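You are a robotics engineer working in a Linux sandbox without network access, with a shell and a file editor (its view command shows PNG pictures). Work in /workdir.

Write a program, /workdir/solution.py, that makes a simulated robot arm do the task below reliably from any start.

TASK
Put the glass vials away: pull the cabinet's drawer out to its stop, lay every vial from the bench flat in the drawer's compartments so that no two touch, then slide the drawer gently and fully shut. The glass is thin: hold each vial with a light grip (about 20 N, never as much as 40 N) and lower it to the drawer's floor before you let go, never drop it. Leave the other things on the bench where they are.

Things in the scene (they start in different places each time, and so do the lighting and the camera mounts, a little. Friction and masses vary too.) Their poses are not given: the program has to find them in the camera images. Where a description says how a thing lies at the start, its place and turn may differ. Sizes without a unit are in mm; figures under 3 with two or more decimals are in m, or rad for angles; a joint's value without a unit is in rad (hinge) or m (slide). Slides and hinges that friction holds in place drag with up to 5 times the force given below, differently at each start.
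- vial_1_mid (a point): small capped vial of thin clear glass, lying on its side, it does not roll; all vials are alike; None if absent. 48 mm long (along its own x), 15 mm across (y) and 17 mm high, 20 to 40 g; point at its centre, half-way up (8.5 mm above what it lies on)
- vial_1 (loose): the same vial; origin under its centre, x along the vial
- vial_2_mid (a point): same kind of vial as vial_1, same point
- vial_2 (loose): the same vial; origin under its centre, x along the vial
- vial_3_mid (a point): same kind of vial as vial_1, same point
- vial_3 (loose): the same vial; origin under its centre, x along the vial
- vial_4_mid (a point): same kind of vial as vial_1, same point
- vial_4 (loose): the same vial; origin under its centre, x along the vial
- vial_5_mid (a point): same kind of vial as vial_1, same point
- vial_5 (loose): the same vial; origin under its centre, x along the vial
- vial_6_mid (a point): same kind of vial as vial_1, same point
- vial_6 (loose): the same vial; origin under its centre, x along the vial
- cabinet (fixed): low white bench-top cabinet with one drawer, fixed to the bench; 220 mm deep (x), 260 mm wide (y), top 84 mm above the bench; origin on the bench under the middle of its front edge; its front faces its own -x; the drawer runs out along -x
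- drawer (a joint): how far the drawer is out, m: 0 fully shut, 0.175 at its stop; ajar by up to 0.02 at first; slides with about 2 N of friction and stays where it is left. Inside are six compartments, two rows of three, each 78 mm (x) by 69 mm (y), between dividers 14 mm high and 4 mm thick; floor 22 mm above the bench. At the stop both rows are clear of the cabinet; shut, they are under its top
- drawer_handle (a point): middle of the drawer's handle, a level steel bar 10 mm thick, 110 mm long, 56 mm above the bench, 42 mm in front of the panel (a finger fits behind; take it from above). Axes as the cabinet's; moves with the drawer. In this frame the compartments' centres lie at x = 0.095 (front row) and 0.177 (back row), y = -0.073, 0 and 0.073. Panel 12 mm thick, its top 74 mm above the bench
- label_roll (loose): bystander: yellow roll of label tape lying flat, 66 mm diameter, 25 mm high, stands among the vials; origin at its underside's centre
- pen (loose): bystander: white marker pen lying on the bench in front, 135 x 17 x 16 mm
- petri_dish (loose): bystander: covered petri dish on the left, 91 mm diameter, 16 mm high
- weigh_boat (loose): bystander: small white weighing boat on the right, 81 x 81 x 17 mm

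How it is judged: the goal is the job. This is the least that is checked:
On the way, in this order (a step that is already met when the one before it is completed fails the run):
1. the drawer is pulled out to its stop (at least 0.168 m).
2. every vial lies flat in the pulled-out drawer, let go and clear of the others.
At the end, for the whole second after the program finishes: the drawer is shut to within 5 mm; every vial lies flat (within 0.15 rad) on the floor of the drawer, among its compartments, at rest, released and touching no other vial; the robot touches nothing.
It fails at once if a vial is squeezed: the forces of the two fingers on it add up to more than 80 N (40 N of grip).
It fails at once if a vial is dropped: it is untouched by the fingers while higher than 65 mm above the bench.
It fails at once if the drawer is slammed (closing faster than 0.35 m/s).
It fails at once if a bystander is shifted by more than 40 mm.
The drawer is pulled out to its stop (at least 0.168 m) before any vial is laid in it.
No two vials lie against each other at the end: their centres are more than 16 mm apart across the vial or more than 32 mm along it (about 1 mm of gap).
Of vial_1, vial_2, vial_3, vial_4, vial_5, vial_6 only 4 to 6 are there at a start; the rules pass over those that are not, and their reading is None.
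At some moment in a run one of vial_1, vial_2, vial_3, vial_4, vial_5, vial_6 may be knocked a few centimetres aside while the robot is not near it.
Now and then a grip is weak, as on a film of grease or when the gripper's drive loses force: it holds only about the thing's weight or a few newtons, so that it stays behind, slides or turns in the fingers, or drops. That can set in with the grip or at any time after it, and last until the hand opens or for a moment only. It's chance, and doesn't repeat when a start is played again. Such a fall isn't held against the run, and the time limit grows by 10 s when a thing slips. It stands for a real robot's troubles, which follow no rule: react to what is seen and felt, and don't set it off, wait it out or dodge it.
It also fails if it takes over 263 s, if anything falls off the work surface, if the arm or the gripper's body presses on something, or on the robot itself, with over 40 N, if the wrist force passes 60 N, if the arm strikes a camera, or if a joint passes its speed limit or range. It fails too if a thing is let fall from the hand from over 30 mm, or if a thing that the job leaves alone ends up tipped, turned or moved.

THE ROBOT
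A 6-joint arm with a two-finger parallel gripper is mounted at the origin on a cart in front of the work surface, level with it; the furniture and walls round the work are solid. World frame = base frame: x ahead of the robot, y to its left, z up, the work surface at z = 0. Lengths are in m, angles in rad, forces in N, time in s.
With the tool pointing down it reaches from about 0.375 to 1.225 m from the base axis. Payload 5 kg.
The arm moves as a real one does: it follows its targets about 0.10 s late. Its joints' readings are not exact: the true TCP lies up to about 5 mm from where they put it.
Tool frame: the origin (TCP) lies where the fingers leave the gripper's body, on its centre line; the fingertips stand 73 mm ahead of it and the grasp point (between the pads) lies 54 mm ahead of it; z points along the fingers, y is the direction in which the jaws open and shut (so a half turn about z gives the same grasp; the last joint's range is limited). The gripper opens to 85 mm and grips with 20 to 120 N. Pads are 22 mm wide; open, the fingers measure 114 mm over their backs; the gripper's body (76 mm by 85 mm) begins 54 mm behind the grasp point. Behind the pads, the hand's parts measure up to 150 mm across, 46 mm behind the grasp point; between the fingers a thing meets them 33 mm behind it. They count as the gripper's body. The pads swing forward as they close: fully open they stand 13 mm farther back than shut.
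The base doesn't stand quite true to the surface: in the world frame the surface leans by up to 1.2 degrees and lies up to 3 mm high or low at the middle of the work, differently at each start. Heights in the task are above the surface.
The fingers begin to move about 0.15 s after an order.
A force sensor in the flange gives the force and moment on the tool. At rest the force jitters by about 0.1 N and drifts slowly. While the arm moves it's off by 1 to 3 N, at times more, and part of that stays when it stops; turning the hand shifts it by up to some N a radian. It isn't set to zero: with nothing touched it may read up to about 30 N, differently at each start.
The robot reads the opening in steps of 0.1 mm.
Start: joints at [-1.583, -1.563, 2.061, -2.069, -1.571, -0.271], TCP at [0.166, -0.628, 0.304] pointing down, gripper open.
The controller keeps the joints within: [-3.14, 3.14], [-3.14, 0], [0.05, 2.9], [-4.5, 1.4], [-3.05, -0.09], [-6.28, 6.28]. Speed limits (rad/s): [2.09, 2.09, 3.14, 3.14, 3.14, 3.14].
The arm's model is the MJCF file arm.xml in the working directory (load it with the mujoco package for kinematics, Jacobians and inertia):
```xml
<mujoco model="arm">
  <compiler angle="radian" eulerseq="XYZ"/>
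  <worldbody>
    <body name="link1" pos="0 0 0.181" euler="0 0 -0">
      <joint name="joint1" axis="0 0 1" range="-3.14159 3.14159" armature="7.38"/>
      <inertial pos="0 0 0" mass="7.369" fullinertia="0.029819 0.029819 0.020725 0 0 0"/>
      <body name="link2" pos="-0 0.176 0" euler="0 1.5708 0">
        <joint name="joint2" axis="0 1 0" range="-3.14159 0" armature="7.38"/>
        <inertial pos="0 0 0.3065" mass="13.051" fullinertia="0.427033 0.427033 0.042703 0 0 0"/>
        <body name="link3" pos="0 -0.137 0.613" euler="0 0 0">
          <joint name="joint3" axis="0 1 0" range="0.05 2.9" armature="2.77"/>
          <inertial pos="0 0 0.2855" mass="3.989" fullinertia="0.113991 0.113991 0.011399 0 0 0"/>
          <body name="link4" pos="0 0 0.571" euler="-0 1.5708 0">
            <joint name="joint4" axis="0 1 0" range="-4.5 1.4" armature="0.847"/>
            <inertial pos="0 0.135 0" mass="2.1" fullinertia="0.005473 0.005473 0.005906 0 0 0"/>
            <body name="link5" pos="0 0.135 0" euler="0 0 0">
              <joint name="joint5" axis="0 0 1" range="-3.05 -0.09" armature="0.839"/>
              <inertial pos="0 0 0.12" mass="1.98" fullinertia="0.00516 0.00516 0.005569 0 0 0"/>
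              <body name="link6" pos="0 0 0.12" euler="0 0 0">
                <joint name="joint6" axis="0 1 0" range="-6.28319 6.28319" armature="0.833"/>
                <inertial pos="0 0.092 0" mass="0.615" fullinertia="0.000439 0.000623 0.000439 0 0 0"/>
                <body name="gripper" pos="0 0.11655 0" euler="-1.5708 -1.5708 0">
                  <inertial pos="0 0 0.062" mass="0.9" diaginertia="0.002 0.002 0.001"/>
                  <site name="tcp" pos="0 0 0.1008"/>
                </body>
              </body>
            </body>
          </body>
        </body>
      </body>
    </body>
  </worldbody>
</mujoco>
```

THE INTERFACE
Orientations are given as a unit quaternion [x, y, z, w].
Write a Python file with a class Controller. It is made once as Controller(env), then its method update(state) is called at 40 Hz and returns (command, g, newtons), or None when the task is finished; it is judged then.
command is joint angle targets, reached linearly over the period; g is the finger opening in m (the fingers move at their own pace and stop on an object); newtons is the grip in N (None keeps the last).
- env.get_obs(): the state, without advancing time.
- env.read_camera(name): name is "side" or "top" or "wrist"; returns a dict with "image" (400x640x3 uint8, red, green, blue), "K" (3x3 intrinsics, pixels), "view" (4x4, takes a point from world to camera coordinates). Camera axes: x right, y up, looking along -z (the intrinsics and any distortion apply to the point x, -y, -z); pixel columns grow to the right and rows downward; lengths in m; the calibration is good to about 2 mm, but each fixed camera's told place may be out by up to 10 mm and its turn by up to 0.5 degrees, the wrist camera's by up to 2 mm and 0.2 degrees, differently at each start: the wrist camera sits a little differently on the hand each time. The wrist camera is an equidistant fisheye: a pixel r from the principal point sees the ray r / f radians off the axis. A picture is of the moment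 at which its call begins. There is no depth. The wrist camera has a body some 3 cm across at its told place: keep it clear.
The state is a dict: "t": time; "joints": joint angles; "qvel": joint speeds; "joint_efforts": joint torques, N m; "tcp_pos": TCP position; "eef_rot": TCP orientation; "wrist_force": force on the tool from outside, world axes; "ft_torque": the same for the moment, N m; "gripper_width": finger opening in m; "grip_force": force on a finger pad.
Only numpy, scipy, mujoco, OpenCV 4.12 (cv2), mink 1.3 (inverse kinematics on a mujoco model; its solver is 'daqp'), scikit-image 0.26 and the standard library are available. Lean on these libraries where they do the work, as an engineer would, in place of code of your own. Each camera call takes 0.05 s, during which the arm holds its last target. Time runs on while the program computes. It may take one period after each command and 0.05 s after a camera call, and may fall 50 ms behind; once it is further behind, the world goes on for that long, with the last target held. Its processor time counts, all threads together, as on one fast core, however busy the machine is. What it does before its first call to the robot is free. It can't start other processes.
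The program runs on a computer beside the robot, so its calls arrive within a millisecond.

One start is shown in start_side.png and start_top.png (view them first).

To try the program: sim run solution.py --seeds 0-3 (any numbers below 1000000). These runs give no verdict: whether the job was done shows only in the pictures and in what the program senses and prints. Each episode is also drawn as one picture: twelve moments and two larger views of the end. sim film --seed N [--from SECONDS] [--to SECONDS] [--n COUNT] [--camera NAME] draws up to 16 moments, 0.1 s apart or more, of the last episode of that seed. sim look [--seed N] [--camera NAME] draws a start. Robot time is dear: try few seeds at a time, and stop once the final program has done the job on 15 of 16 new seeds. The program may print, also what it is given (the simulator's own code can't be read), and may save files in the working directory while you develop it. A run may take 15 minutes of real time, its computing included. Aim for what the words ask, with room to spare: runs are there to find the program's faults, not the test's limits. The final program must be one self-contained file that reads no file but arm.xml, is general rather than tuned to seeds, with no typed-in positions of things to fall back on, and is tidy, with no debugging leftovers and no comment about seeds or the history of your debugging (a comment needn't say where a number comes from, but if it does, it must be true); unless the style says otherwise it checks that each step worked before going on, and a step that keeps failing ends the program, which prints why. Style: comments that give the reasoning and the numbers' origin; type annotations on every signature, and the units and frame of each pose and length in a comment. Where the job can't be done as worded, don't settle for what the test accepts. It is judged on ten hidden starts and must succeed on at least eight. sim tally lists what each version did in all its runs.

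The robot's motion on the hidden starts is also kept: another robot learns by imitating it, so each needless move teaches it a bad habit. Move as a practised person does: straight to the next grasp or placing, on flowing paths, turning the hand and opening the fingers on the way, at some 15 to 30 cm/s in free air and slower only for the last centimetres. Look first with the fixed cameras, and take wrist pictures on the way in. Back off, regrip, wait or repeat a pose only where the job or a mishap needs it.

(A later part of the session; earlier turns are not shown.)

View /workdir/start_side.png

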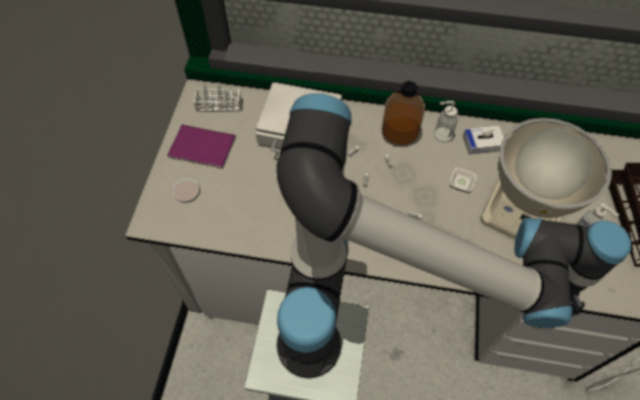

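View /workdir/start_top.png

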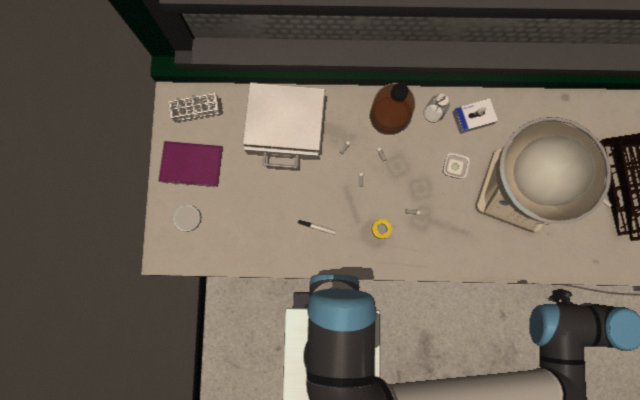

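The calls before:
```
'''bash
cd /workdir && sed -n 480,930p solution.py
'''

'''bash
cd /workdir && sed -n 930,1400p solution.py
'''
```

```text
def find_on_bench(shot: Shot, centre: Array, half: float, lift: Lift, patchy: bool, glass: float | None) -> Steps:
    """All vial-sized bluish bars within `half` (m) of world `centre`; returns a list of Vial.
    `patchy` says that the bench's own tint is uneven. Given the least tint of `glass`, the search
    is for crowded bars: these have to reach that tint, but they may touch another thing."""
    crowded = glass is not None
    xy = grid(centre, 0, (half, half), 0.002)
    image, blind = shot.sample(shot.tint, lift(xy))
    if blind.all():
        return []
    image[blind] = np.median(image[~blind])
    yaws, scores = np.arange(12) * np.pi / 12, []
    for yaw in yaws:
        # A bar must be bluer all along than every patch beside it and beyond its ends
        # (offsets in 2 mm cells), or all but one if crowded, which rules out mere edges.
        mean = cv2.blur(turned(image, yaw), (5, 9))
        inside = np.min([np.roll(mean, shift, 0) for shift in (-6, 0, 6)], 0)
        patches = [np.roll(mean, shift, (0, 1)) for shift in ((6, 8), (-6, 8), (6, -8), (-6, -8), (19, 0), (-19, 0))]
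        around = np.sort(patches, 0)[-2] if crowded else np.max(patches, 0)
        scores.append(turned(inside - around, yaw, back=True))
        if half > 0.15 or (crowded and len(scores) % 4 == 0):  # spread the work over several periods
            yield
    best = np.max(scores, 0) * ~blind
    if crowded:
        best *= cv2.blur(image, (5, 5)) > glass
    # Vials were seen to score 0.03 and up; half that leaves a margin for poorer light.
    peaks = np.argwhere((best == cv2.dilate(best, np.ones((13, 13), np.uint8))) & (best > 0.015))
    found: list[Vial] = []
    for count, (i, j) in enumerate(peaks, 1):
        yaw = yaws[np.argmax([s[i, j] for s in scores])]
        vial = measure_bar(shot, xy[i, j], yaw, lift, 0.5, crowded)
        if patchy and not vial:  # the outline leaks into the bluer patches, unless they set the level
            vial = measure_bar(shot, xy[i, j], yaw, lift, 0.85, crowded)
        if vial and all(np.linalg.norm(vial.xy - other.xy) > 0.012 for other in found):
            found.append(vial)
        if count % 3 == 0:
            yield
    return found


def find_in_drawer(shot: Shot, centre: Array, lift: Lift) -> Steps:
    """Vials within 0.15 m of world `centre` on the drawer's floor; returns a list of Vial.

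    On that grey floor glass has no colour of its own, and a shadow changes the brightness more than
    a vial does. What holds is that a vial is brighter than the floor right beside it, all round.
    """
    xy = grid(centre, 0, (0.15, 0.15), 0.001)
    image, blind = shot.sample(shot.shade, lift(xy))
    disc = cv2.getStructuringElement(cv2.MORPH_ELLIPSE, (9, 9))  # wider than a divider, narrower than a vial
    image = cv2.morphologyEx(cv2.GaussianBlur(image, (0, 0), 0.7), cv2.MORPH_OPEN, disc)
    image = cv2.GaussianBlur(image, (0, 0), 0.7)
    in_sight = cv2.erode((~blind).astype(np.float32), np.ones((5, 5), np.uint8))
    yaws, scores = np.arange(24) * np.pi / 24, []
    for count, yaw in enumerate(yaws, 1):
        view, seen = turned(image, yaw), turned(in_sight, yaw)
        # Any rise of 3 % per mm counts in full, so the score is the share of the outline that shows.
        along, across = ((cv2.Sobel(view, -1, *order, scale=1 / 8) / 0.03).clip(-1, 1) * seen
                         for order in ((0, 1), (1, 0)))
        ends, sides = cv2.blur(along, (9, 1)), cv2.blur(across, (1, 19))
        parts = [np.roll(cv2.dilate(sign * ends, np.ones((5, 1), np.uint8)), 24 * sign, 0) for sign in (-1, 1)]
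        for sign in (-1, 1):
            side = cv2.dilate(sign * sides, np.ones((1, 3), np.uint8))
            parts += [np.roll(side, (half, 7 * sign), (0, 1)) for half in (-9, 9)]
        scores.append(turned((np.mean(parts, 0) + np.min(parts, 0)) / 2, yaw, back=True))
        if count % 2 == 0:
            yield
    best = np.max(scores, 0)
    found: list[Vial] = []
    while best.max() > 0.8:  # four fifths of an outline
        # Near-perfect scores form a small plateau in place and angle: take its middle.
        peak = np.unravel_index(best.argmax(), best.shape)
        plateau = (best > best[peak] - 0.03) & (np.linalg.norm(xy - xy[peak], axis=2) < 0.008)
        weights = [(score[plateau] > best[peak] - 0.04).sum() for score in scores]
        middle, yaw = xy[plateau].mean(0), float(np.angle(np.dot(weights, np.exp(2j * yaws)))) / 2
        found.append(Vial(middle, yaw, shot.slant(lift(middle)), in_drawer=True))
        best[(np.abs(to_frame(xy, middle, yaw)) < [0.036, 0.012]).all(2)] = 0  # no two can overlap
    return found


# ---------------------------------------------------------------------------------------- moving


@dataclass
class Stroke:
    """A straight move at even speed with cosine ramps. Strokes add up, so overlapping ones round
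    the corners of a path and a correction blends into a move that is under way."""

    delta: Array  # change of the hand's pose
    start: float  # s
    span: float  # s from the start until it begins to slow
    ramp: float  # s

    @property
    def end(self) -> float:
        return self.start + self.span + self.ramp

    def offset(self, t: float) -> Array:
        """The part of `delta` that is covered by time `t` (s)."""

        def covered(s: float) -> float:
            if s >= self.ramp:
                return s - self.ramp / 2
            return s / 2 - self.ramp / (2 * np.pi) * np.sin(np.pi * s / self.ramp) if s > 0 else 0.0

        return self.delta * (covered(t - self.start) - covered(t - self.start - self.span)) / self.span


class Path:
    """The hand's planned pose (world) over time."""

    def __init__(self, pose: Array) -> None:
        self.origin = pose
        self.strokes: list[Stroke] = []
        self.now = 0.0

    def at(self, t: float) -> Array:
        """The hand's pose (world; m and rad) at time `t` (s)."""
        return self.origin + sum(s.offset(t) for s in self.strokes)

    @property
    def goal(self) -> Array:
        return self.origin + sum(s.delta for s in self.strokes)

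    @property
    def end(self) -> float:
        return max([self.now, *(s.end for s in self.strokes)])

    def add(self, delta: Array, speed: float, ramp: float, start: float = 0.0) -> Stroke:
        """Add a change of pose, at up to `speed` (m/s), from time `start` or else now."""
        self.origin = self.origin + sum(s.delta for s in self.strokes if s.end < self.now)
        span = max(np.linalg.norm(delta[:3]) / speed, abs(delta[3]) / TURN_RATE, ramp)
        stroke = Stroke(delta, max(start, self.now), span, ramp)
        self.strokes = [*(s for s in self.strokes if s.end >= self.now), stroke]
        return stroke

    def moving_across(self) -> bool:
        """Whether more than 5 mm of level travel is still to come."""
        return bool(np.linalg.norm((self.goal - self.at(self.now))[:2]) > 0.005)

    def brake(self) -> None:
        """Let every stroke slow down from now on, except lifts, which lead away from harm."""
        self.strokes = [s for s in self.strokes if s.start < self.now]
        for s in self.strokes:
            if s.delta[:2].any() or s.delta[2] < 0:
                span = min(s.span, self.now - s.start)
                s.delta, s.span = s.delta * span / s.span, span


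@dataclass
class Grasp:
    xy: Array  # of the hand, world, m
    heading: float  # world, rad
    height: float  # of the fingertips above the bench, m
    opening: float  # m
    clearance: float  # between the hand and the nearest obstacle, m

    @property
    def endwise(self) -> bool:
        return self.opening == WIDE


def clearance(obstacles: Array, xy: Array, heading: float, height: float, opening: float) -> float:
    """Gap (m) between obstacle points (world x, y, height) and the hand with its tips at `height`."""
    rise = obstacles[:, 2] - height
    u, v = np.abs(to_frame(obstacles, xy, heading)).T
    # The hand's section at each rise above the fingertips, as three crossed rectangles (half sizes).
    # Pads and body are the task's figures; the links follow a Robotiq 2F-85, which it resembles.
    backs = opening / 2 + 0.0145
    outer = opening / 2 + np.interp(rise, [0.036, 0.044, 0.055, 0.095], [0.0145, 0.033, 0.036, 0.057])
    fingers = np.maximum(u - np.where(rise > 0.028, 0.014, 0.011), v - outer)
    inner_links = np.where(rise > 0.032, np.maximum(u - 0.020, v - backs), np.inf)
    body = np.where(rise > 0.071, np.maximum(u - 0.038, v - 0.0425), np.inf)
    return float(np.min([fingers, inner_links, body], 0)[rise > -0.001].min(initial=0.05))


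class Controller:
    """Runs the job as one generator, which `update` advances by a control period at a time."""

    cabinet: Cabinet  # set from the first picture

    def __init__(self, env: Any) -> None:
        self.env = env
        self.arm = mink.Configuration(mujoco.MjModel.from_xml_path("arm.xml"))
        self.tcp_task = mink.FrameTask("tcp", "site", position_cost=1.0, orientation_cost=1.0)
        self.state = env.get_obs()
        self.arm.update(np.array(self.state["joints"]))
        axes = Rotation.from_quat(self.state["eef_rot"]).as_matrix()
        self.path = Path(np.r_[self.fingertips(), np.arctan2(axes[1, 0], axes[0, 0])])
        self.lead = 0.0  # s by which the command runs ahead of the path
        self.opening = float(self.state["gripper_width"])
        self.held_width = 0.0  # the fingers' opening on the vial in hand, m; 0 with none
        self.held_force = 0.0  # the pad force with which that vial was gripped, N
        self.shifted = False  # whether that vial may have slid or turned since
        self.stop_felt = False  # whether the drawer's place is known by touch
        self.forces: deque[Array] = deque(maxlen=12)  # the latest wrist forces: world axes, N
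        self.bench = Bench()
        self.todo: list[Vial] = []  # vials still to be put away
        self.stored: list[Vial] = []  # vials lying properly in the drawer; their xy with it open
        self.clutter = np.empty((0, 3))  # points on the other things: world x, y and height, m
        self.contrast = 0.0  # the vials' tint against the bench's, in this light
        self.top_offset: Array | None = None  # world xy from the top camera's picture to the wrist's, m
        self.job = self.run()

    def update(self, state: dict[str, Any]) -> tuple[Array, float, float] | None:
        """Joint targets (rad), finger opening (m) and grip (N) for this period; None at the end."""
        self.path.now += PERIOD
        self.state = state
        self.forces.append(np.array(state["wrist_force"]))
        # A sound grip reads steady to about 0.3 N; it sags while it is weak, and reads otherwise
        # once the vial sits elsewhere on the pads.
        self.shifted |= bool(self.held_width) and abs(state["grip_force"] - self.held_force) > 1.0
        try:
            if state["gripper_width"] < self.held_width - 0.004:
                self.held_width = 0.0
                self.job.throw(Slipped())
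            else:
                next(self.job)
        except StopIteration:
            return None
        except Failure as failure:
            print(f"Stopped: {failure}")
            return None
        pose = self.path.at(self.path.now + self.lead)
        c, s = unit(pose[3])
        down = mink.SO3.from_matrix(np.array([[c, s, 0], [s, -c, 0], [0, 0, -1.0]]))
        self.tcp_task.set_target(mink.SE3.from_rotation_and_translation(down, pose[:3] + TIP * UP))
        for _ in range(2):  # Newton steps from the last solution, which is only millimetres away
            self.arm.integrate_inplace(mink.solve_ik(self.arm, [self.tcp_task], 1.0, "daqp", 1e-8), 1.0)
        return self.arm.q.copy(), self.opening, GRIP

    # ------------------------------------------------------------------------------ small skills

    def fingertips(self) -> Array:
        """Where the hand frame's origin is now: world xyz, m."""
        return self.state["tcp_pos"] + Rotation.from_quat(self.state["eef_rot"]).apply(TIP * UP)

    def until(self, t: float) -> Steps:
        """Let the planned motion run until time `t` (s, on the path's clock)."""
        while self.path.now < t:
            yield

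    def look(self, camera: str = "wrist") -> Steps:
        """Take a picture; returns a Shot. The arm holds its target for two periods meanwhile, so
        the command before runs one period ahead, and the hand glides through."""
        self.lead = PERIOD
        yield
        self.lead = 0.0
        shot = Shot(self.env.read_camera(camera), camera == "wrist")
        self.path.now += 2 * PERIOD
        if camera == "top" and self.top_offset is not None:
            shot.view[:3, 3] -= shot.view[:3, :2] @ self.top_offset
        # The pads' grey sides could pass for glass: blank them out (tool frame, 2 mm to spare).
        inner = self.state["gripper_width"] / 2 - 0.002
        for side in (-1, 1):
            pad = np.mgrid[-0.013:0.013:2j, side * inner:side * (inner + 0.012):2j, 0.03:TIP + 0.002:2j]
            shot.ignore(self.state["tcp_pos"] + Rotation.from_quat(self.state["eef_rot"]).apply(pad.reshape(3, -1).T))
        return shot

    def travel(self, xy: Array, heading: float, height: float = CARRY) -> float:
        """Plan the way up and across to world `xy` and `heading`; returns the time of arrival."""
        path, start = self.path, self.path.now
        here = path.goal
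        rise = self.bench.z(here) + CARRY - here[2]
        if rise > 0.005:
            # Set off sideways once the fingers are about to clear whatever stands beside the first
            # 6 cm of the way; by then the lift is complete.
            things = self.obstacles(self.cabinet.out)
            course = np.arctan2(*(xy - here[:2])[::-1])
            sweep = here[:2] + np.outer([0, 0.03, 0.06], unit(course))
            beside = things[cdist(things[:, :2], sweep).min(1) < 0.047, 2]
            clear = self.bench.z(here) + beside.max(initial=BYSTANDER_TOP) + 0.008
            lift = path.add(np.r_[rise * UP, 0], 0.2, 0.35)
            while start < lift.end and path.at(start + 0.1)[2] < clear:
                start += PERIOD
        return path.add(np.r_[self.bench.above(xy, height), heading] - path.goal, SPEED, 0.5, start).end

    def steer(self, xy: Array, heading: float) -> Stroke:
        """Blend a level correction, to world `xy` and `heading`, into the move under way."""
        delta = np.r_[xy, self.path.goal[2], heading] - self.path.goal
        size = np.linalg.norm(delta[:2]) + 0.03 * abs(delta[3])
        return self.path.add(delta, 0.15, float(np.clip(2 * np.sqrt(size), 0.15, 0.4)))

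    def sink(self, arrival: float, height: float) -> float:
        """Plan the first part of a descent, to `height` (m), so that it rounds the corner at
        `arrival`; returns the time at which the rest must begin to follow on without a check."""
        drop = self.path.goal[2] - self.bench.z(self.path.goal) - height
        # It begins 0.4 s before arrival, when about 4 cm of the level move are left.
        stroke = self.path.add(np.r_[-drop * UP, 0], max(abs(drop), 0.001) / 0.45, 0.3, arrival - 0.4)
        return stroke.end - stroke.ramp

    def halt(self, way: Array) -> None:
        """Stop a move along the world unit vector `way` where the hand is, not at its leading target."""
        pose = self.path.at(self.path.now)
        pose[:3] += way * ((self.fingertips() - pose[:3]) @ way)
        self.path.origin, self.path.strokes = pose, []

    def feel(self, way: Array, legs: Sequence[tuple[float, float]], start: float = 0.0,
             drawer: bool = False) -> Steps:
        """Move along the world unit vector `way` until something is met; returns whether it was.

        `legs` are pairs (distance from the path's goal at which the leg ends, speed), in m and m/s.
        The move also ends, untouched, if a grip gives way. With the `drawer` in hand, the hand
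        yields sideways so as to follow the slide.
        """
        path, ramp, done, slow_from = self.path, 0.3, 0.0, self.path.now
        for (distance, speed), (_, next_speed) in zip(legs, [*legs[1:], (0.0, 0.0)]):
            length = distance - done - next_speed * ramp / 2  # the next leg covers the rest as it blends in
            if length > 0:
                start = path.add(np.r_[way * length, 0], speed, ramp, start).end - ramp
                done += length
                if speed > 0.05:
                    slow_from = start + ramp
        # The sensor is up to 3 N off in motion. A touch is a sudden rise over the recent readings,
        # or a load well beyond that error (and beyond the drawer's drag, measured at up to 15 N).
        rise, limit = (6.0, 30.0) if drawer else (3.5, 7.0)
        rest, width, shifted = np.mean(self.forces, 0), self.state["gripper_width"], self.shifted
        while path.now < path.end - 2 * PERIOD:  # the fingers' own delay covers the last instants
            yield
            loads = np.array(self.forces) - rest
            against = -loads @ way
            slow = path.now > slow_from
            if against[-1] > limit or (slow and against[-1] - np.median(against[:-3]) > rise):
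                # One command a millimetre back checks the arm's run-on; 0.1 mm of it is kept.
                self.halt(way)
                path.origin[:3] -= way * 0.001
                yield
                path.origin[:3] += way * 0.0009
                return True
            if self.shifted and not shifted and not slow:
                self.halt(way)
                return False
            if drawer:
                side = loads[-1] + against[-1] * way
                # 0.3 mm/s per newton over 2 N: slow enough to be stable with the arm's lag.
                path.origin[:3] += side * max(1 - 2 / np.linalg.norm(side), 0) * 0.0003 * PERIOD
                if abs(self.state["gripper_width"] - width) > 0.005:
                    path.brake()
                    yield from self.until(path.end + 0.1)
                    return False
        return False

    def close_fingers(self) -> Steps:
        """Close until the fingers come to rest; returns their opening (m)."""
        self.opening, start = 0.0, self.path.now
        widths: deque[float] = deque(maxlen=3)
        while self.path.now < start + 0.3 or (np.ptp(widths) > 0.0003 and self.path.now < start + 1.5):
            yield
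            widths.append(self.state["gripper_width"])
        return widths[-1]

    def open_fingers(self, opening: float) -> Steps:
        """Open to `opening` (m), and wait until the fingers are all but there."""
        self.opening, self.held_width, start = opening, 0.0, self.path.now
        self.shifted = False
        yield from self.until(start + 0.15)
        while self.state["gripper_width"] < opening - 0.003:
            if self.path.now > start + 2:
                raise Failure("the fingers do not open")
            yield

    # ------------------------------------------------------------------------- knowing the scene

    def on_bench(self, xy: Array) -> Array:
        """World xyz (m) of the centre of a vial that lies on the bench at world `xy`."""
        return self.bench.above(xy, VIAL_HEIGHT / 2)

    def bench_tint(self, shot: Shot) -> tuple[float, float]:
        """The least and the usual tint of bare bench in a picture. They are all but equal, except
        where strong light clips the red: stains and shadows then read up to 0.09 lower."""
        tint, blind = shot.sample(shot.tint, self.on_bench(grid(WORK_MIDDLE, 0, (0.25, 0.25), 0.01)))
        usual = float(np.median(tint[~blind]))
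        return float(np.quantile(tint[~blind & (tint > usual - 0.15)], 0.05)), usual

    def survey(self) -> Steps:
        """Find the cabinet, the vials and whatever else lies on the bench with the top camera."""
        shot = yield from self.look("top")
        self.cabinet = Cabinet(shot)
        self.cabinet.hide(shot)
        least, usual = self.bench_tint(shot)
        pen = find_pen(shot, self.on_bench, usual)
        self.clutter = np.c_[pen, np.full(len(pen), BYSTANDER_TOP)]
        yield
        self.todo = yield from self.spot_on_bench(shot, WORK_MIDDLE, WORK_HALF)
        if not self.todo:
            raise Failure("the top camera shows no vial")
        # Anything else that differs from the bench by a good part of what a vial does is in the way.
        xy = grid(WORK_MIDDLE, 0, (WORK_HALF, WORK_HALF), 0.004)
        tint, blind = shot.sample(shot.tint, self.on_bench(xy))
        self.contrast = float(np.median([v.contrast for v in self.todo]))
        margin = max(0.4 * self.contrast, 0.02)
        odd = (tint < least - margin) | (tint > usual + margin)
        odd = cv2.morphologyEx((odd & ~blind).astype(np.uint8), cv2.MORPH_OPEN, np.ones((2, 2), np.uint8)) > 0
        self.clutter = np.vstack([self.clutter, np.c_[xy[odd], np.full(odd.sum(), BYSTANDER_TOP)]])
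        self.unclutter(self.todo)

    def unclutter(self, vials: list[Vial]) -> None:
        """Strike the points that are really these vials, with their blurred rims, off the clutter."""
        for vial in vials:
            self.clutter = self.clutter[cdist(self.clutter[:, :2], vial.outline()).min(1) > 0.009]

    def spot_on_bench(self, shot: Shot, centre: Array, half: float, crowded: bool = False) -> Steps:
        """Vials on the bench within `half` (m) of world `centre`; returns a list of Vial."""
        self.cabinet.hide(shot)
        least, usual = self.bench_tint(shot)
        glass = usual + self.contrast / 3 if crowded else None
        found = yield from find_on_bench(shot, centre, half, self.on_bench, usual - least > 0.04, glass)

        def on_bare_bench(vial: Vial) -> bool:
            """Bars also turn up on other things: on labels and rims, and on the pen."""
            about, hidden = shot.sample(shot.tint, self.on_bench(grid(vial.xy, vial.yaw, (0.04, 0.03), 0.004)))
            margin = 0.02 + min(vial.contrast, 0.2) / 3
            bare = (about[~hidden] > least - margin) & (about[~hidden] < usual + margin)
            gaps = cdist(vial.outline(), self.clutter[:, :2])
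            covered = (gaps.min(1, initial=1.0) < 0.005).mean() > 0.4
            beyond = (gaps.min(0) > 0.009) & (gaps.min(0) < 0.025)  # clutter that goes on past the bar
            return bare.mean() > 0.6 and not (covered and beyond.any())

        return [vial for vial in found if on_bare_bench(vial)]

    def spot_in_drawer(self, shot: Shot) -> Steps:
        """Vials in the open drawer; returns a list of Vial."""
        if self.cabinet.out != TRAVEL:
            return []
        # At more of a slant the dividers' sides grow wide enough to pass for vials.
        found = yield from find_in_drawer(shot, self.cabinet.from_drawer(COMPARTMENTS.mean(0)),
                                          lambda xy: self.bench.above(xy, FLOOR + VIAL_HEIGHT / 2))
        return [vial for vial in found if self.over_drawer(vial.xy, 0.0) and vial.slant < 0.6]

    def over_drawer(self, xy: Array, margin: float) -> bool:
        """Whether world `xy` lies within `margin` (m) of the open drawer's compartments."""
        inside = np.abs(self.cabinet.to_drawer(xy) - COMPARTMENTS) < COMPARTMENT_HALF + 0.002 + margin
        return self.cabinet.out == TRAVEL and bool(inside.all(1).any())

    def register(self, offset: Array) -> None:
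        """Shift what the top camera placed by the first `offset` (world xy, m) the wrist camera shows."""
        if self.top_offset is None and np.linalg.norm(offset) < 0.03:
            self.top_offset = offset
            for vial in self.todo:
                vial.xy = vial.xy + offset
            self.clutter[:, :2] += offset
            self.cabinet.prior[:2] += offset
            if not self.cabinet.views:
                self.cabinet.pose[:2] += offset

    def obstacles(self, out: float, but: Vial | None = None) -> Array:
        """All known things but one vial, as points (world x, y, height; m), with the drawer `out`."""
        vials = [np.c_[v.outline(), np.full(len(v.outline()), VIAL_HEIGHT + FLOOR * v.in_drawer)]
                 for v in self.todo + self.stored if v is not but and (out > TRAVEL / 2 or not v.in_drawer)]
        neighbours = [but.neighbours] if but else []
        return np.vstack([self.cabinet.obstacles(out), self.clutter, *vials, *neighbours])

    def plan_grasp(self, vial: Vial, things: Array, endwise: bool, loyalty: float = 0.25) -> Grasp:
```

```text
    def plan_grasp(self, vial: Vial, things: Array, endwise: bool, loyalty: float = 0.25) -> Grasp:
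        """The plainest grasp, across the vial or `endwise`, that clears `things` (world x, y, height)
        by 5 mm, else the one that clears them best."""
        things = things[np.linalg.norm(things[:, :2] - vial.xy, axis=1) < 0.12]
        # Of the two headings take the one with the camera on the robot's side: the tall things
        # stand round the far sides of the work. Within `loyalty` (rad) of the divide, keep to the
        # present one.
        inward = nearest_turn(np.arctan2(-vial.xy[1], -vial.xy[0]), self.path.goal[3], 2 * np.pi)
        wanted = float(np.clip(self.path.goal[3], inward - loyalty, inward + loyalty))
        options = [(opening, shift, 0.0) for shift in (0, 0.006, -0.006, 0.011, -0.011) for opening in (OPEN, NARROW)]
        if endwise:
            options = [(WIDE, shift, np.pi / 2) for shift in (0, 0.005, -0.005, 0.008, -0.008)]
        # A vial that leans on a divider is taken just above where a flat one would reach.
        height = TIP_HEIGHT
        if vial.in_drawer:
            height = FLOOR + TIP_HEIGHT if self.lies_flat(vial) else FLOOR + VIAL_HEIGHT + 0.0005
        grasps = []
        for opening, shift, turn in options:
            xy, heading = vial.xy + shift * unit(vial.yaw + turn), nearest_turn(vial.yaw + turn, wanted, np.pi)
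            grasps.append(Grasp(xy, heading, height, opening, clearance(things, xy, heading, height, opening)))
        return max(grasps, key=lambda g: min(g.clearance, 0.005))

    def best_grasp(self, vial: Vial, things: Array) -> Grasp:
        """A grasp across the vial, or else, as a last resort that needs a regrip, an endwise one."""
        across = self.plan_grasp(vial, things, endwise=False)
        if across.clearance > 0.002 * max(vial.tries, 1):  # ask for more after each try that failed
            return across
        endwise = self.plan_grasp(vial, things, endwise=True)
        return endwise if endwise.clearance > max(across.clearance, 0) else across

    def lies_flat(self, vial: Vial) -> bool:
        """Whether a vial in the drawer lies inside one compartment, and so on its floor."""
        local = self.cabinet.to_drawer(vial.outline())
        return bool((np.abs(local[:, None] - COMPARTMENTS) < COMPARTMENT_HALF + 0.0015).all((0, 2)).any())

    # ------------------------------------------------------------------------------- the drawer

    def handle_xy(self, bias: float) -> Array:
        """World xy (m) of the point `bias` (m) in front of the handle's middle."""
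        return self.cabinet.from_drawer(np.array([HANDLE_X - bias, 0]))

    def reach_handle(self, bias: float, strayed: bool) -> Steps:
        """Lower the open fingers round the handle, `bias` (m) further out than it seems to be;
        `strayed` says that the drawer may not be where it was left."""
        cabinet = self.cabinet
        self.opening = OPEN + 0.002  # leaves the back finger 10 mm from the panel, 12 from the bar

        def heading() -> float:
            return nearest_turn(cabinet.yaw + np.pi / 2, self.path.goal[3], np.pi)

        arrival = self.travel(self.handle_xy(bias), heading())
        go_on = arrival - 0.25
        if not cabinet.views:
            before = cabinet.pose[:2].copy()
            go_on = self.sink(arrival, CABINET_TOP)
            for lead in (0.9, 0.55, 0.2):
                yield from self.until(arrival - lead)
                yield from cabinet.refine((yield from self.look()))
                correction = self.steer(self.handle_xy(bias), heading())
            if np.linalg.norm(correction.delta[:2]) > 0.005:  # too much to make up on the way down
                go_on = max(go_on, correction.end - 0.1)
            if not cabinet.front_found():  # a sharp picture, at rest, has to settle it
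                yield from self.until(self.path.end + 0.1)
                cabinet.views = []
                yield from cabinet.refine((yield from self.look()))
                go_on = self.steer(self.handle_xy(bias), heading()).end
            if cabinet.views[-1][1].sum() < 30:  # edge points; a sound fit has some 70
                raise Failure("the wrist camera does not show the cabinet where the top camera did")
            self.register(cabinet.pose[:2] - before)
            # Compared with touch, the fitted z was measured to read some 2 to 6 mm low.
            self.bench.learn(self.bench.row(cabinet.pose), cabinet.pose[2] + 0.004, 0.002)
        elif strayed:
            yield from self.until(arrival)
            cabinet.align((yield from self.look()), 0, 0, 0.04)
            go_on = self.steer(self.handle_xy(bias), heading()).end
        # Fingertips 16 mm below the bar, which puts it near the middle of the pads.
        drop = self.path.goal[2] - self.bench.z(self.path.goal) - (HANDLE_HEIGHT - 0.016)
        yield from self.until(go_on - PERIOD)
        yield from self.feel(-UP, [(drop, 0.12)])

    def draw(self, to: float) -> Steps:
        """With the handle gripped, slide the drawer towards `to` (m); returns whether it was felt
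        to reach that end of its travel."""
        cabinet, sign = self.cabinet, 1 if to else -1
        begin, ahead = self.fingertips(), -sign * unit(cabinet.yaw)
        cabinet.pose[6] += HANDLE_X - cabinet.to_drawer(begin)[0]  # the bar is now where the hand is
        distance = sign * (to - cabinet.out)
        doubt = 0.002 if self.stop_felt else 0.007  # of where the end lies: known by touch, or by eye
        # The middle leg keeps the bump mild should the end come twice as early as that.
        legs = [(distance - 2 * doubt, 0.15), (distance - doubt, 3 * CREEP), (distance + 0.008, CREEP)]
        stopped = yield from self.feel(np.r_[ahead, ahead @ self.bench.plane[1:]], legs, drawer=True)
        end = self.fingertips()
        lag = max(self.state["gripper_width"] - HANDLE_THICKNESS, 0) / 2  # if the fingers gave way
        cabinet.pose[6] += HANDLE_X - cabinet.to_drawer(end)[0] - sign * lag
        if not stopped or sign * (to - cabinet.out) > 2 * doubt:
            return False
        if not self.stop_felt and distance > 0.1:
            # The hand has followed the slide, which runs level with the bench.
            self.bench.learn(np.r_[0, (end - begin)[:2]], (end - begin)[2], 0.001)
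        # The end stop fixes the cabinet's place along its x better than the camera did.
        cabinet.pose[:2] -= (cabinet.out - to) * unit(cabinet.yaw)
        cabinet.pose[6], self.stop_felt = to, True
        return True

    def slide_drawer(self, to: float) -> Steps:
        """Move the drawer to an end of its travel, 0 or TRAVEL (m), and let go of it."""
        round_bar = False
        for attempt in range(TRIES):
            # Erring towards the middle lets the closing fingers slide the drawer, not jam it at a stop.
            bias = 0.002 * np.sign(TRAVEL / 2 - self.cabinet.out)
            if round_bar:
                self.opening = NARROW
                yield from self.until(self.steer(self.handle_xy(bias), self.path.goal[3]).end + 0.1)
            else:
                yield from self.reach_handle(bias, strayed=attempt > 0)
            if abs((yield from self.close_fingers()) - HANDLE_THICKNESS) < 0.004 and (yield from self.draw(to)):
                yield from self.open_fingers(OPEN)
                return
            print("The drawer did not get to the end of its travel; gripping the handle anew.")
            round_bar = HANDLE_THICKNESS / 2 < self.state["gripper_width"] < 0.06
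            if not round_bar:
                yield from self.open_fingers(OPEN)
        raise Failure(f"the drawer does not {'open to its stop' if to else 'shut'}")

    # -------------------------------------------------------------------------------- the vials

    def store(self, vial: Vial) -> None:
        """Count a vial as put away."""
        self.todo.remove(vial)
        self.stored.append(vial)

    def unclaimed(self, found: list[Vial], vial: Vial) -> Vial | None:
        """Of the `found` vials that are none of the other known ones, the nearest to `vial`."""
        free = list(found)
        for other in self.todo + self.stored:
            match = min((f for f in free if f.in_drawer == other.in_drawer),
                        key=lambda f: np.linalg.norm(f.xy - other.xy), default=None)
            if other is not vial and match and np.linalg.norm(match.xy - other.xy) < 0.025:
                free.remove(match)
                if other.in_drawer:  # a falling vial may have nudged it
                    other.xy, other.yaw = match.xy, match.yaw
        # A bar that is partly hidden passes for the vial only right where that is expected.
        free = [f for f in free if not f.cut_off or np.linalg.norm(f.xy - vial.xy) < 0.025]
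        return min(free, key=lambda f: np.linalg.norm(f.xy - vial.xy), default=None)

    def sight(self, vial: Vial, passing: bool) -> Steps:
        """Look for a vial where it was, or a knock away, and update it; returns whether it was seen."""
        shot = yield from self.look()
        found = yield from (self.spot_in_drawer(shot) if vial.in_drawer else self.spot_on_bench(shot, vial.xy, 0.11))
        seen = self.unclaimed(found, vial)
        if seen is None and not (passing or vial.in_drawer):  # a knock may have left it against something
            seen = self.unclaimed((yield from self.spot_on_bench(shot, vial.xy, 0.11, crowded=True)), vial)
        # While its place is hidden, behind a finger say, a picture cannot tell that it has moved.
        place = self.bench.above(vial.outline()[None], FLOOR * vial.in_drawer + VIAL_HEIGHT / 2)
        if seen is None or (passing and shot.sample(shot.tint, place)[1].mean() > 0.2):
            return False
        self.register(seen.xy - vial.xy)
        # Seen from afar and in passing, a vial is misplaced by up to 12 mm: follow only a real move.
        if not passing or np.linalg.norm(seen.xy - vial.xy) > 0.012 * min(seen.slant, 1.0):
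            vial.xy = seen.xy
        if seen.slant < 0.7 or abs(nearest_turn(seen.yaw - vial.yaw, 0, np.pi)) > 0.2:
            vial.yaw = seen.yaw
        vial.slant, vial.confirmed = seen.slant, True
        vial.neighbours = np.empty((0, 3)) if passing or vial.in_drawer else self.glass_beside(shot, seen)
        return True

    def glass_beside(self, shot: Shot, vial: Vial) -> Array:
        """Points (world x, y, height; m) with a vial's tint where the fingers might come down round
        this one: another may have been knocked there since it was last seen."""
        xy = grid(vial.xy, vial.yaw, (0.05, 0.036), 0.002)
        tint, blind = shot.sample(shot.tint, self.on_bench(xy))
        glass = (tint > self.bench_tint(shot)[1] + vial.contrast / 2) & ~blind
        glass &= (np.abs(to_frame(xy, vial.xy, vial.yaw)) > [VIAL_LENGTH / 2 + 0.004, VIAL_WIDTH / 2 + 0.003]).any(2)
        glass = cv2.morphologyEx(glass.astype(np.uint8), cv2.MORPH_OPEN, np.ones((3, 3), np.uint8)) > 0
        return np.c_[xy[glass], np.full(glass.sum(), VIAL_HEIGHT)]

    def approach(self, vial: Vial) -> Steps:
        """Fly to a vial, correcting the course from wrist pictures; returns the Grasp and the time
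        (s) at which the descent is to go on. The vial's slant stays infinite if it was not seen."""
        vial.slant = np.inf
        grasp = self.best_grasp(vial, self.obstacles(self.cabinet.out, vial))
        arrival = self.travel(grasp.xy, grasp.heading)
        go_on = None  # until the descent has begun
        # Pictures are due `lead` s before arrival. Two from afar catch a knock early; the third,
        # from nearly above, sets the grasp. The last two are needed only after a late correction.
        for lead in (1.0, 0.55, 0.1, -0.1, -0.1):
            passing = lead > 0.1
            if passing and arrival - lead < self.path.now:
                continue
            if not passing and go_on is None and np.isfinite(vial.slant) and grasp.clearance > 0:
                go_on = self.sink(arrival, max(HOVER, grasp.height + 0.04))
            yield from self.until(arrival - lead)
            if not (yield from self.sight(vial, passing)):
                if not passing and vial.slant < 0.6:  # an earlier picture was steep enough to go by
                    break
                continue
            # The other heading costs a half turn and the other kind of grasp a quarter, so both
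            # change only for a clear gain.
            things = self.obstacles(self.cabinet.out, vial)
            grasp = self.plan_grasp(vial, things, grasp.endwise, loyalty=0.7)
            if grasp.endwise or grasp.clearance < 0.001:
                other = self.plan_grasp(vial, things, not grasp.endwise)
                if other.clearance > (0.005 if grasp.endwise else 0.002):
                    grasp = other
            self.opening = grasp.opening
            correction = self.steer(grasp.xy, grasp.heading)
            if np.linalg.norm(correction.delta[:2]) > 0.008 or abs(correction.delta[3]) > 0.25:
                arrival = max(arrival, correction.end)
            elif not passing:
                break
        # The hand has to be over the vial, and turned to it, before it goes further down.
        return grasp, max(go_on or 0.0, arrival - 0.1)

    def descend(self, grasp: Grasp, floor: float, start: float) -> Steps:
        """From time `start` (s), lower the open fingers round a vial that lies `floor` (m) above
        the bench; returns whether the way was free."""
        path, bench, rest = self.path, self.bench, np.mean(self.forces, 0)
        doubt = bench.doubt(bench.row(grasp.xy))
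        gap = path.goal[2] - bench.z(grasp.xy)  # from the shut fingertips down to the bench
        # Creep from the height at which a touch becomes possible.
        slow = max(grasp.height + 0.002, floor + 3 * doubt + 0.001)
        if grasp.clearance <= 0.002:
            slow = floor + BYSTANDER_TOP + 0.003
        if doubt > 0.0017 and not grasp.endwise:
            # The bench's z here is too unsure for a 4 mm gap: feel for it, and the depth is certain.
            legs = [(gap - slow, DESCENT), (gap - floor + 0.012, CREEP)]
        else:
            legs = [(gap - max(slow, grasp.height + 0.002), DESCENT), (gap - grasp.height, 1.5 * CREEP)]
        if (yield from self.feel(-UP, legs, start)):
            load = self.forces[-1] - rest
            if np.linalg.norm(load[:2]) > load[2]:  # more aside than up: a link is rubbing on an edge
                return False
            # Open fingertips stand back: 13 mm at 85 mm, but on their arc under 1 mm at 32 mm.
            felt = self.fingertips()[2] + 0.013 * (grasp.opening / 0.085) ** 3 - floor
            if felt - bench.z(grasp.xy) > max(3.5 * doubt, 0.008):
                return False
            bench.learn(bench.row(grasp.xy), felt, 0.0005)
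            path.add(np.r_[(bench.z(grasp.xy) + grasp.height - path.goal[2]) * UP, 0], 0.03, 0.1)
            yield from self.until(path.now + 0.05)
        return True

    def pick(self, vial: Vial) -> Steps:
        """Reach for a vial and grip it; returns the Grasp, or None if it has to be planned anew."""
        grasp, go_on = yield from self.approach(vial)
        if not np.isfinite(vial.slant):
            print("A vial is not where it was; looking for it.")
            yield from self.search(vial)
            return None
        furniture = self.cabinet.obstacles(self.cabinet.out)
        if clearance(furniture, grasp.xy, grasp.heading, grasp.height, grasp.opening) < 0:
            return None
        if not (yield from self.descend(grasp, FLOOR if vial.in_drawer else 0.0, go_on)):
            print("The fingers met something on the way down; looking again.")
            return None
        width = yield from self.close_fingers()
        if width < 0.005 and grasp.height > DIVIDER_TOP:  # nothing stands that high: it lies flat after all
            self.store(vial)
            return None
        expected = VIAL_LENGTH if grasp.endwise else VIAL_WIDTH
        if abs(width - expected) > 0.004 or self.state["grip_force"] < GRIP / 2:
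            print("No proper grip on the vial; taking it anew.")
            yield from self.open_fingers(grasp.opening)
            return None
        self.held_width, self.held_force, self.shifted = width, self.state["grip_force"], False
        return grasp

    def touch_down(self, expected: float, doubt: float, level: bool) -> Steps:
        """Lower the held vial until it rests. A `level` vial that has not shifted does so with the
        fingertips at world z `expected`, give or take `doubt` (m). Returns how much higher they
        stopped (m), or None if the vial's seat in the fingers was not to be trusted."""
        last_touch = np.inf
        for _ in range(TRIES):
            gap, seated = self.path.goal[2] - expected, level and not self.shifted
            if np.isfinite(last_touch):
                legs = [(gap + 0.025, CREEP)]
            elif seated:  # the middle leg forgives a slide that went unnoticed
                legs = [(gap - 3 * doubt - 0.005, DESCENT), (gap - 2.5 * doubt, 3 * CREEP), (gap + 0.025, CREEP)]
            else:  # it may hang up to half its length lower
                legs = [(gap - VIAL_LENGTH / 2, DESCENT), (gap + 0.025, 2 * CREEP)]
            if (yield from self.feel(-UP, legs)):
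                z = self.fingertips()[2]
                # Letting go in mid-air would drop it, so a touch far too early has to be felt twice.
                if z - expected < 0.010 or last_touch - z < 0.001:
                    return z - expected if seated else None
                last_touch = z
            elif self.fingertips()[2] < expected - 0.02:
                break
        raise Failure("nothing firm was felt under the vial")

    def lay(self, vial: Vial, grasp: Grasp, xy: Array, heading: float, floor: float) -> Steps:
        """Carry the held vial to world `xy`, lower it on to what lies `floor` (m) above the bench
        and let go; returns whether it came down low enough to be lying flat."""
        bench, source_z = self.bench, self.fingertips()[2] - (FLOOR if vial.in_drawer else 0.0)
        along, across = to_frame(vial.xy, grasp.xy, grasp.heading)  # the vial's centre, hand frame
        target = xy - along * unit(heading) - across * unit(heading + np.pi / 2)
        arrival = self.travel(target, heading)
        go_on = self.sink(arrival, HOVER)
        if floor and len(self.todo) == 1:
            yield from self.look_for_leftovers(vial)
        if floor and not self.stored:
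            # The first time in, check on the dividers: the open fingers clear them by only 8 mm.
            yield from self.until(arrival - 0.1)
            before = self.cabinet.pose[:2].copy()
            self.cabinet.centre_on_dividers((yield from self.look()), bench)
            xy, target = (point + self.cabinet.pose[:2] - before for point in (xy, target))
            go_on = max(go_on, self.steer(target, heading).end - 0.3)
        yield from self.until(go_on)
        # Only the lean between there and here matters: the depth of the grasp cancels.
        row = bench.row(target) - bench.row(grasp.xy)
        doubt = bench.doubt(row)
        early = yield from self.touch_down(source_z + row @ bench.plane + floor, doubt, level=not vial.in_drawer)
        if early is not None and abs(early) < 3 * doubt + 0.001:
            bench.learn(row, row @ bench.plane + early, 0.0007)
        # Short of a divider's height, the vial is on the floor, and too level to stay on end.
        flat = self.fingertips()[2] - bench.z(target) - floor < TIP_HEIGHT + 0.011
        yield from self.open_fingers(grasp.opening if grasp.endwise else NARROW)
        if grasp.endwise:  # get clear before the fingers narrow for the next grasp
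            yield from self.until(self.path.add(np.r_[0.04 * UP, 0], 0.2, 0.25).end - 0.2)
        vial.xy, vial.yaw, vial.in_drawer = xy, vial.yaw + heading - grasp.heading, floor > 0
        return flat

    def look_for_leftovers(self, last: Vial) -> Steps:
        """With the `last` known vial in hand, check with the top camera that the bench is bare;
        the arm's shadow has moved since the first look."""
        found = yield from self.spot_on_bench((yield from self.look("top")), WORK_MIDDLE, WORK_HALF)
        leftovers = [v for v in found if not v.cut_off and np.linalg.norm(v.xy - last.xy) > 0.04]
        self.unclutter(leftovers)
        self.todo += leftovers

    def free_compartment(self, vial: Vial) -> Array:
        """World xy (m) of the first compartment that no other vial lies in or reaches into."""
        others = [self.cabinet.to_drawer(v.outline()) for v in self.todo + self.stored if v.in_drawer and v is not vial]
        for centre in COMPARTMENTS:
            if not any((np.abs(points - centre) < COMPARTMENT_HALF).all(1).any() for points in others):
                return self.cabinet.from_drawer(centre)
        raise Failure("no compartment is free")

    def free_spot(self, vial: Vial) -> Array:
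        """The nearest world xy (m) on the bench with room for the hand all round, the drawer open."""
        things = self.obstacles(TRAVEL, vial)
        spots = grid(vial.xy, 0, (0.2, 0.2), 0.015).reshape(-1, 2)
        spots = spots[np.linalg.norm(spots, axis=1) > 0.42]  # within reach
        tall = things[:, 2] > BYSTANDER_TOP
        to_tall, to_low = (cKDTree(things[kind, :2]).query(spots)[0] for kind in (tall, ~tall))
        roomy = (to_tall > 0.07) & (to_low > 0.05)  # for the hand's links, and for its fingers
        if not roomy.any():
            raise Failure("there is no room on the bench to set a vial aside")
        return min(spots[roomy], key=lambda spot: np.linalg.norm(spot - vial.xy))

    def move(self, vial: Vial) -> Steps:
        """One try at laying a vial in the drawer, or, where that cannot be, at setting it aside."""
        vial.tries += 1
        if vial.tries > TRIES + 1:
            raise Failure("a vial could not be put away in several tries")
        grasp = yield from self.pick(vial)
        if grasp is None:
            return
        try:
            if self.cabinet.out != TRAVEL or grasp.endwise:
                yield from self.lay(vial, grasp, self.free_spot(vial), grasp.heading, 0.0)
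                return
            # Jaws across the drawer: along it, the hand's links would meet the panel or the cabinet.
            heading = nearest_turn(self.cabinet.yaw + np.pi, grasp.heading, 2 * np.pi)
            if (yield from self.lay(vial, grasp, self.free_compartment(vial), heading, FLOOR)):
                self.store(vial)
            else:
                print("The vial did not touch down as expected; checking how it lies.")
                yield from self.search(vial)
        except Slipped:
            print("The vial slipped out of the fingers; going back for it.")
            if self.fingertips()[2] - self.path.at(self.path.now)[2] > 0.002 and not self.path.moving_across():
                self.halt(-UP)  # or the fingers would come down on it
            self.path.brake()
            self.opening = OPEN
            vial.xy, vial.in_drawer = self.fingertips()[:2], False
            if self.over_drawer(vial.xy, 0.08) or self.room(vial, self.cabinet.out) < 0.005:
                yield from self.search(vial)

    def look_down(self, vial: Vial, centre: Array, turn: float) -> Steps:
        """Look for a lost vial from above world `centre`, the hand turned by `turn` (rad), and with
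        the top camera; returns whether it was found. One that lies properly in the drawer stays."""
        heading = nearest_turn(self.cabinet.yaw + np.pi + turn, self.path.goal[3], 2 * np.pi)
        # The camera, 77 mm off the hand's axis, goes over the spot, high enough to take in the drawer.
        yield from self.until(self.travel(centre - 0.077 * unit(heading), heading, 0.15))
        shot = yield from self.look()
        found = yield from self.spot_in_drawer(shot)
        found += yield from self.spot_on_bench(shot, centre, 0.2)
        seen = self.unclaimed(found, vial)
        if seen is None:
            seen = self.unclaimed((yield from self.spot_on_bench(shot, centre, 0.2, crowded=True)), vial)
        if seen is None:
            found = yield from self.spot_on_bench((yield from self.look("top")), WORK_MIDDLE, WORK_HALF)
            seen = self.unclaimed(found, vial)
        if seen is None:
            return False
        vial.xy, vial.yaw, vial.in_drawer = seen.xy, seen.yaw, seen.in_drawer
        apart = all(cdist(vial.outline(), v.outline()).min() > 0.003 for v in self.stored)
        if vial.in_drawer and self.lies_flat(vial) and apart:
            self.store(vial)
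        return True

    def search(self, vial: Vial) -> Steps:
        """Find a vial that may be anywhere, likeliest places first."""
        drawer = self.cabinet.from_drawer(COMPARTMENTS.mean(0))
        views = [(vial.xy, 0.0), (WORK_MIDDLE, 0.0)]
        if self.cabinet.out == TRAVEL:
            # The second look into the drawer has the hand turned, which moves its shadow.
            views.insert(0 if self.over_drawer(vial.xy, 0.04) else 1, (drawer, 0.0))
            views.insert(2, (drawer, 1.0))
        for centre, turn in views:
            if (yield from self.look_down(vial, centre, turn)):
                return
        if self.cabinet.out == TRAVEL:  # a vial just fits under the drawer
            yield from self.slide_drawer(0.0)
            if (yield from self.look_down(vial, drawer, 0.0)):
                return
        if vial.confirmed:
            raise Failure("a vial is lost: it is to be seen neither on the bench nor in the drawer")
        print("What the top camera took for a vial is not there.")
        self.todo.remove(vial)

    def room(self, vial: Vial, out: float) -> float:
        """The clearance (m, counted up to 5 mm) that the cabinet leaves for a grasp, the drawer `out`.
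        That of an endwise grasp counts half, since a plain one is to be preferred."""
        grasp = self.best_grasp(vial, self.cabinet.obstacles(out))
        return min(grasp.clearance, 0.005) / (2 if grasp.endwise else 1)

    def effort(self, vial: Vial) -> tuple[bool, float]:
        """Sort key: vials with room about them first, then the quickest to reach."""
        grasp = self.plan_grasp(vial, self.obstacles(self.cabinet.out, vial), endwise=False)
        distance, turn = np.linalg.norm(grasp.xy - self.path.goal[:2]), abs(grasp.heading - self.path.goal[3])
        return grasp.clearance < 0.002, max(distance / SPEED, turn / TURN_RATE)

    def run(self) -> Steps:
        """The whole job."""
        yield from self.survey()
        cabinet = self.cabinet
        while self.todo:
            if cabinet.out == TRAVEL:
                ready = [v for v in self.todo if v.in_drawer or self.room(v, TRAVEL) > 0]
                if ready:
                    yield from self.move(min(ready, key=self.effort))
                elif any(self.room(v, 0.0) > 0 for v in self.todo):
                    print("A vial lies too close to the open drawer; shutting it to get at the vial.")
                    yield from self.slide_drawer(0.0)
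                else:
                    raise Failure("a vial lies too close to the cabinet for the hand to take it")
            else:
                # The drawer runs out over any vial in its way, so those have to be set aside first.
                in_the_way = [v for v in self.todo if not v.in_drawer
                              and self.room(v, cabinet.out) > max(self.room(v, TRAVEL) + 0.001, 0)]
                if in_the_way:
                    yield from self.move(min(in_the_way, key=self.effort))
                else:
                    yield from self.slide_drawer(TRAVEL)
        if cabinet.out != 0.0:
            yield from self.slide_drawer(0.0)
            yield from self.until(self.path.add(np.r_[(CARRY - HANDLE_HEIGHT + 0.02) * UP, 0], 0.2, 0.35).end + 0.1)
        if len(self.stored) < 4:
            raise Failure(f"only {len(self.stored)} vials were found and put away, and there are at least 4")
        print(f"Done: {len(self.stored)} vials are in the drawer, and it is shut.")
```

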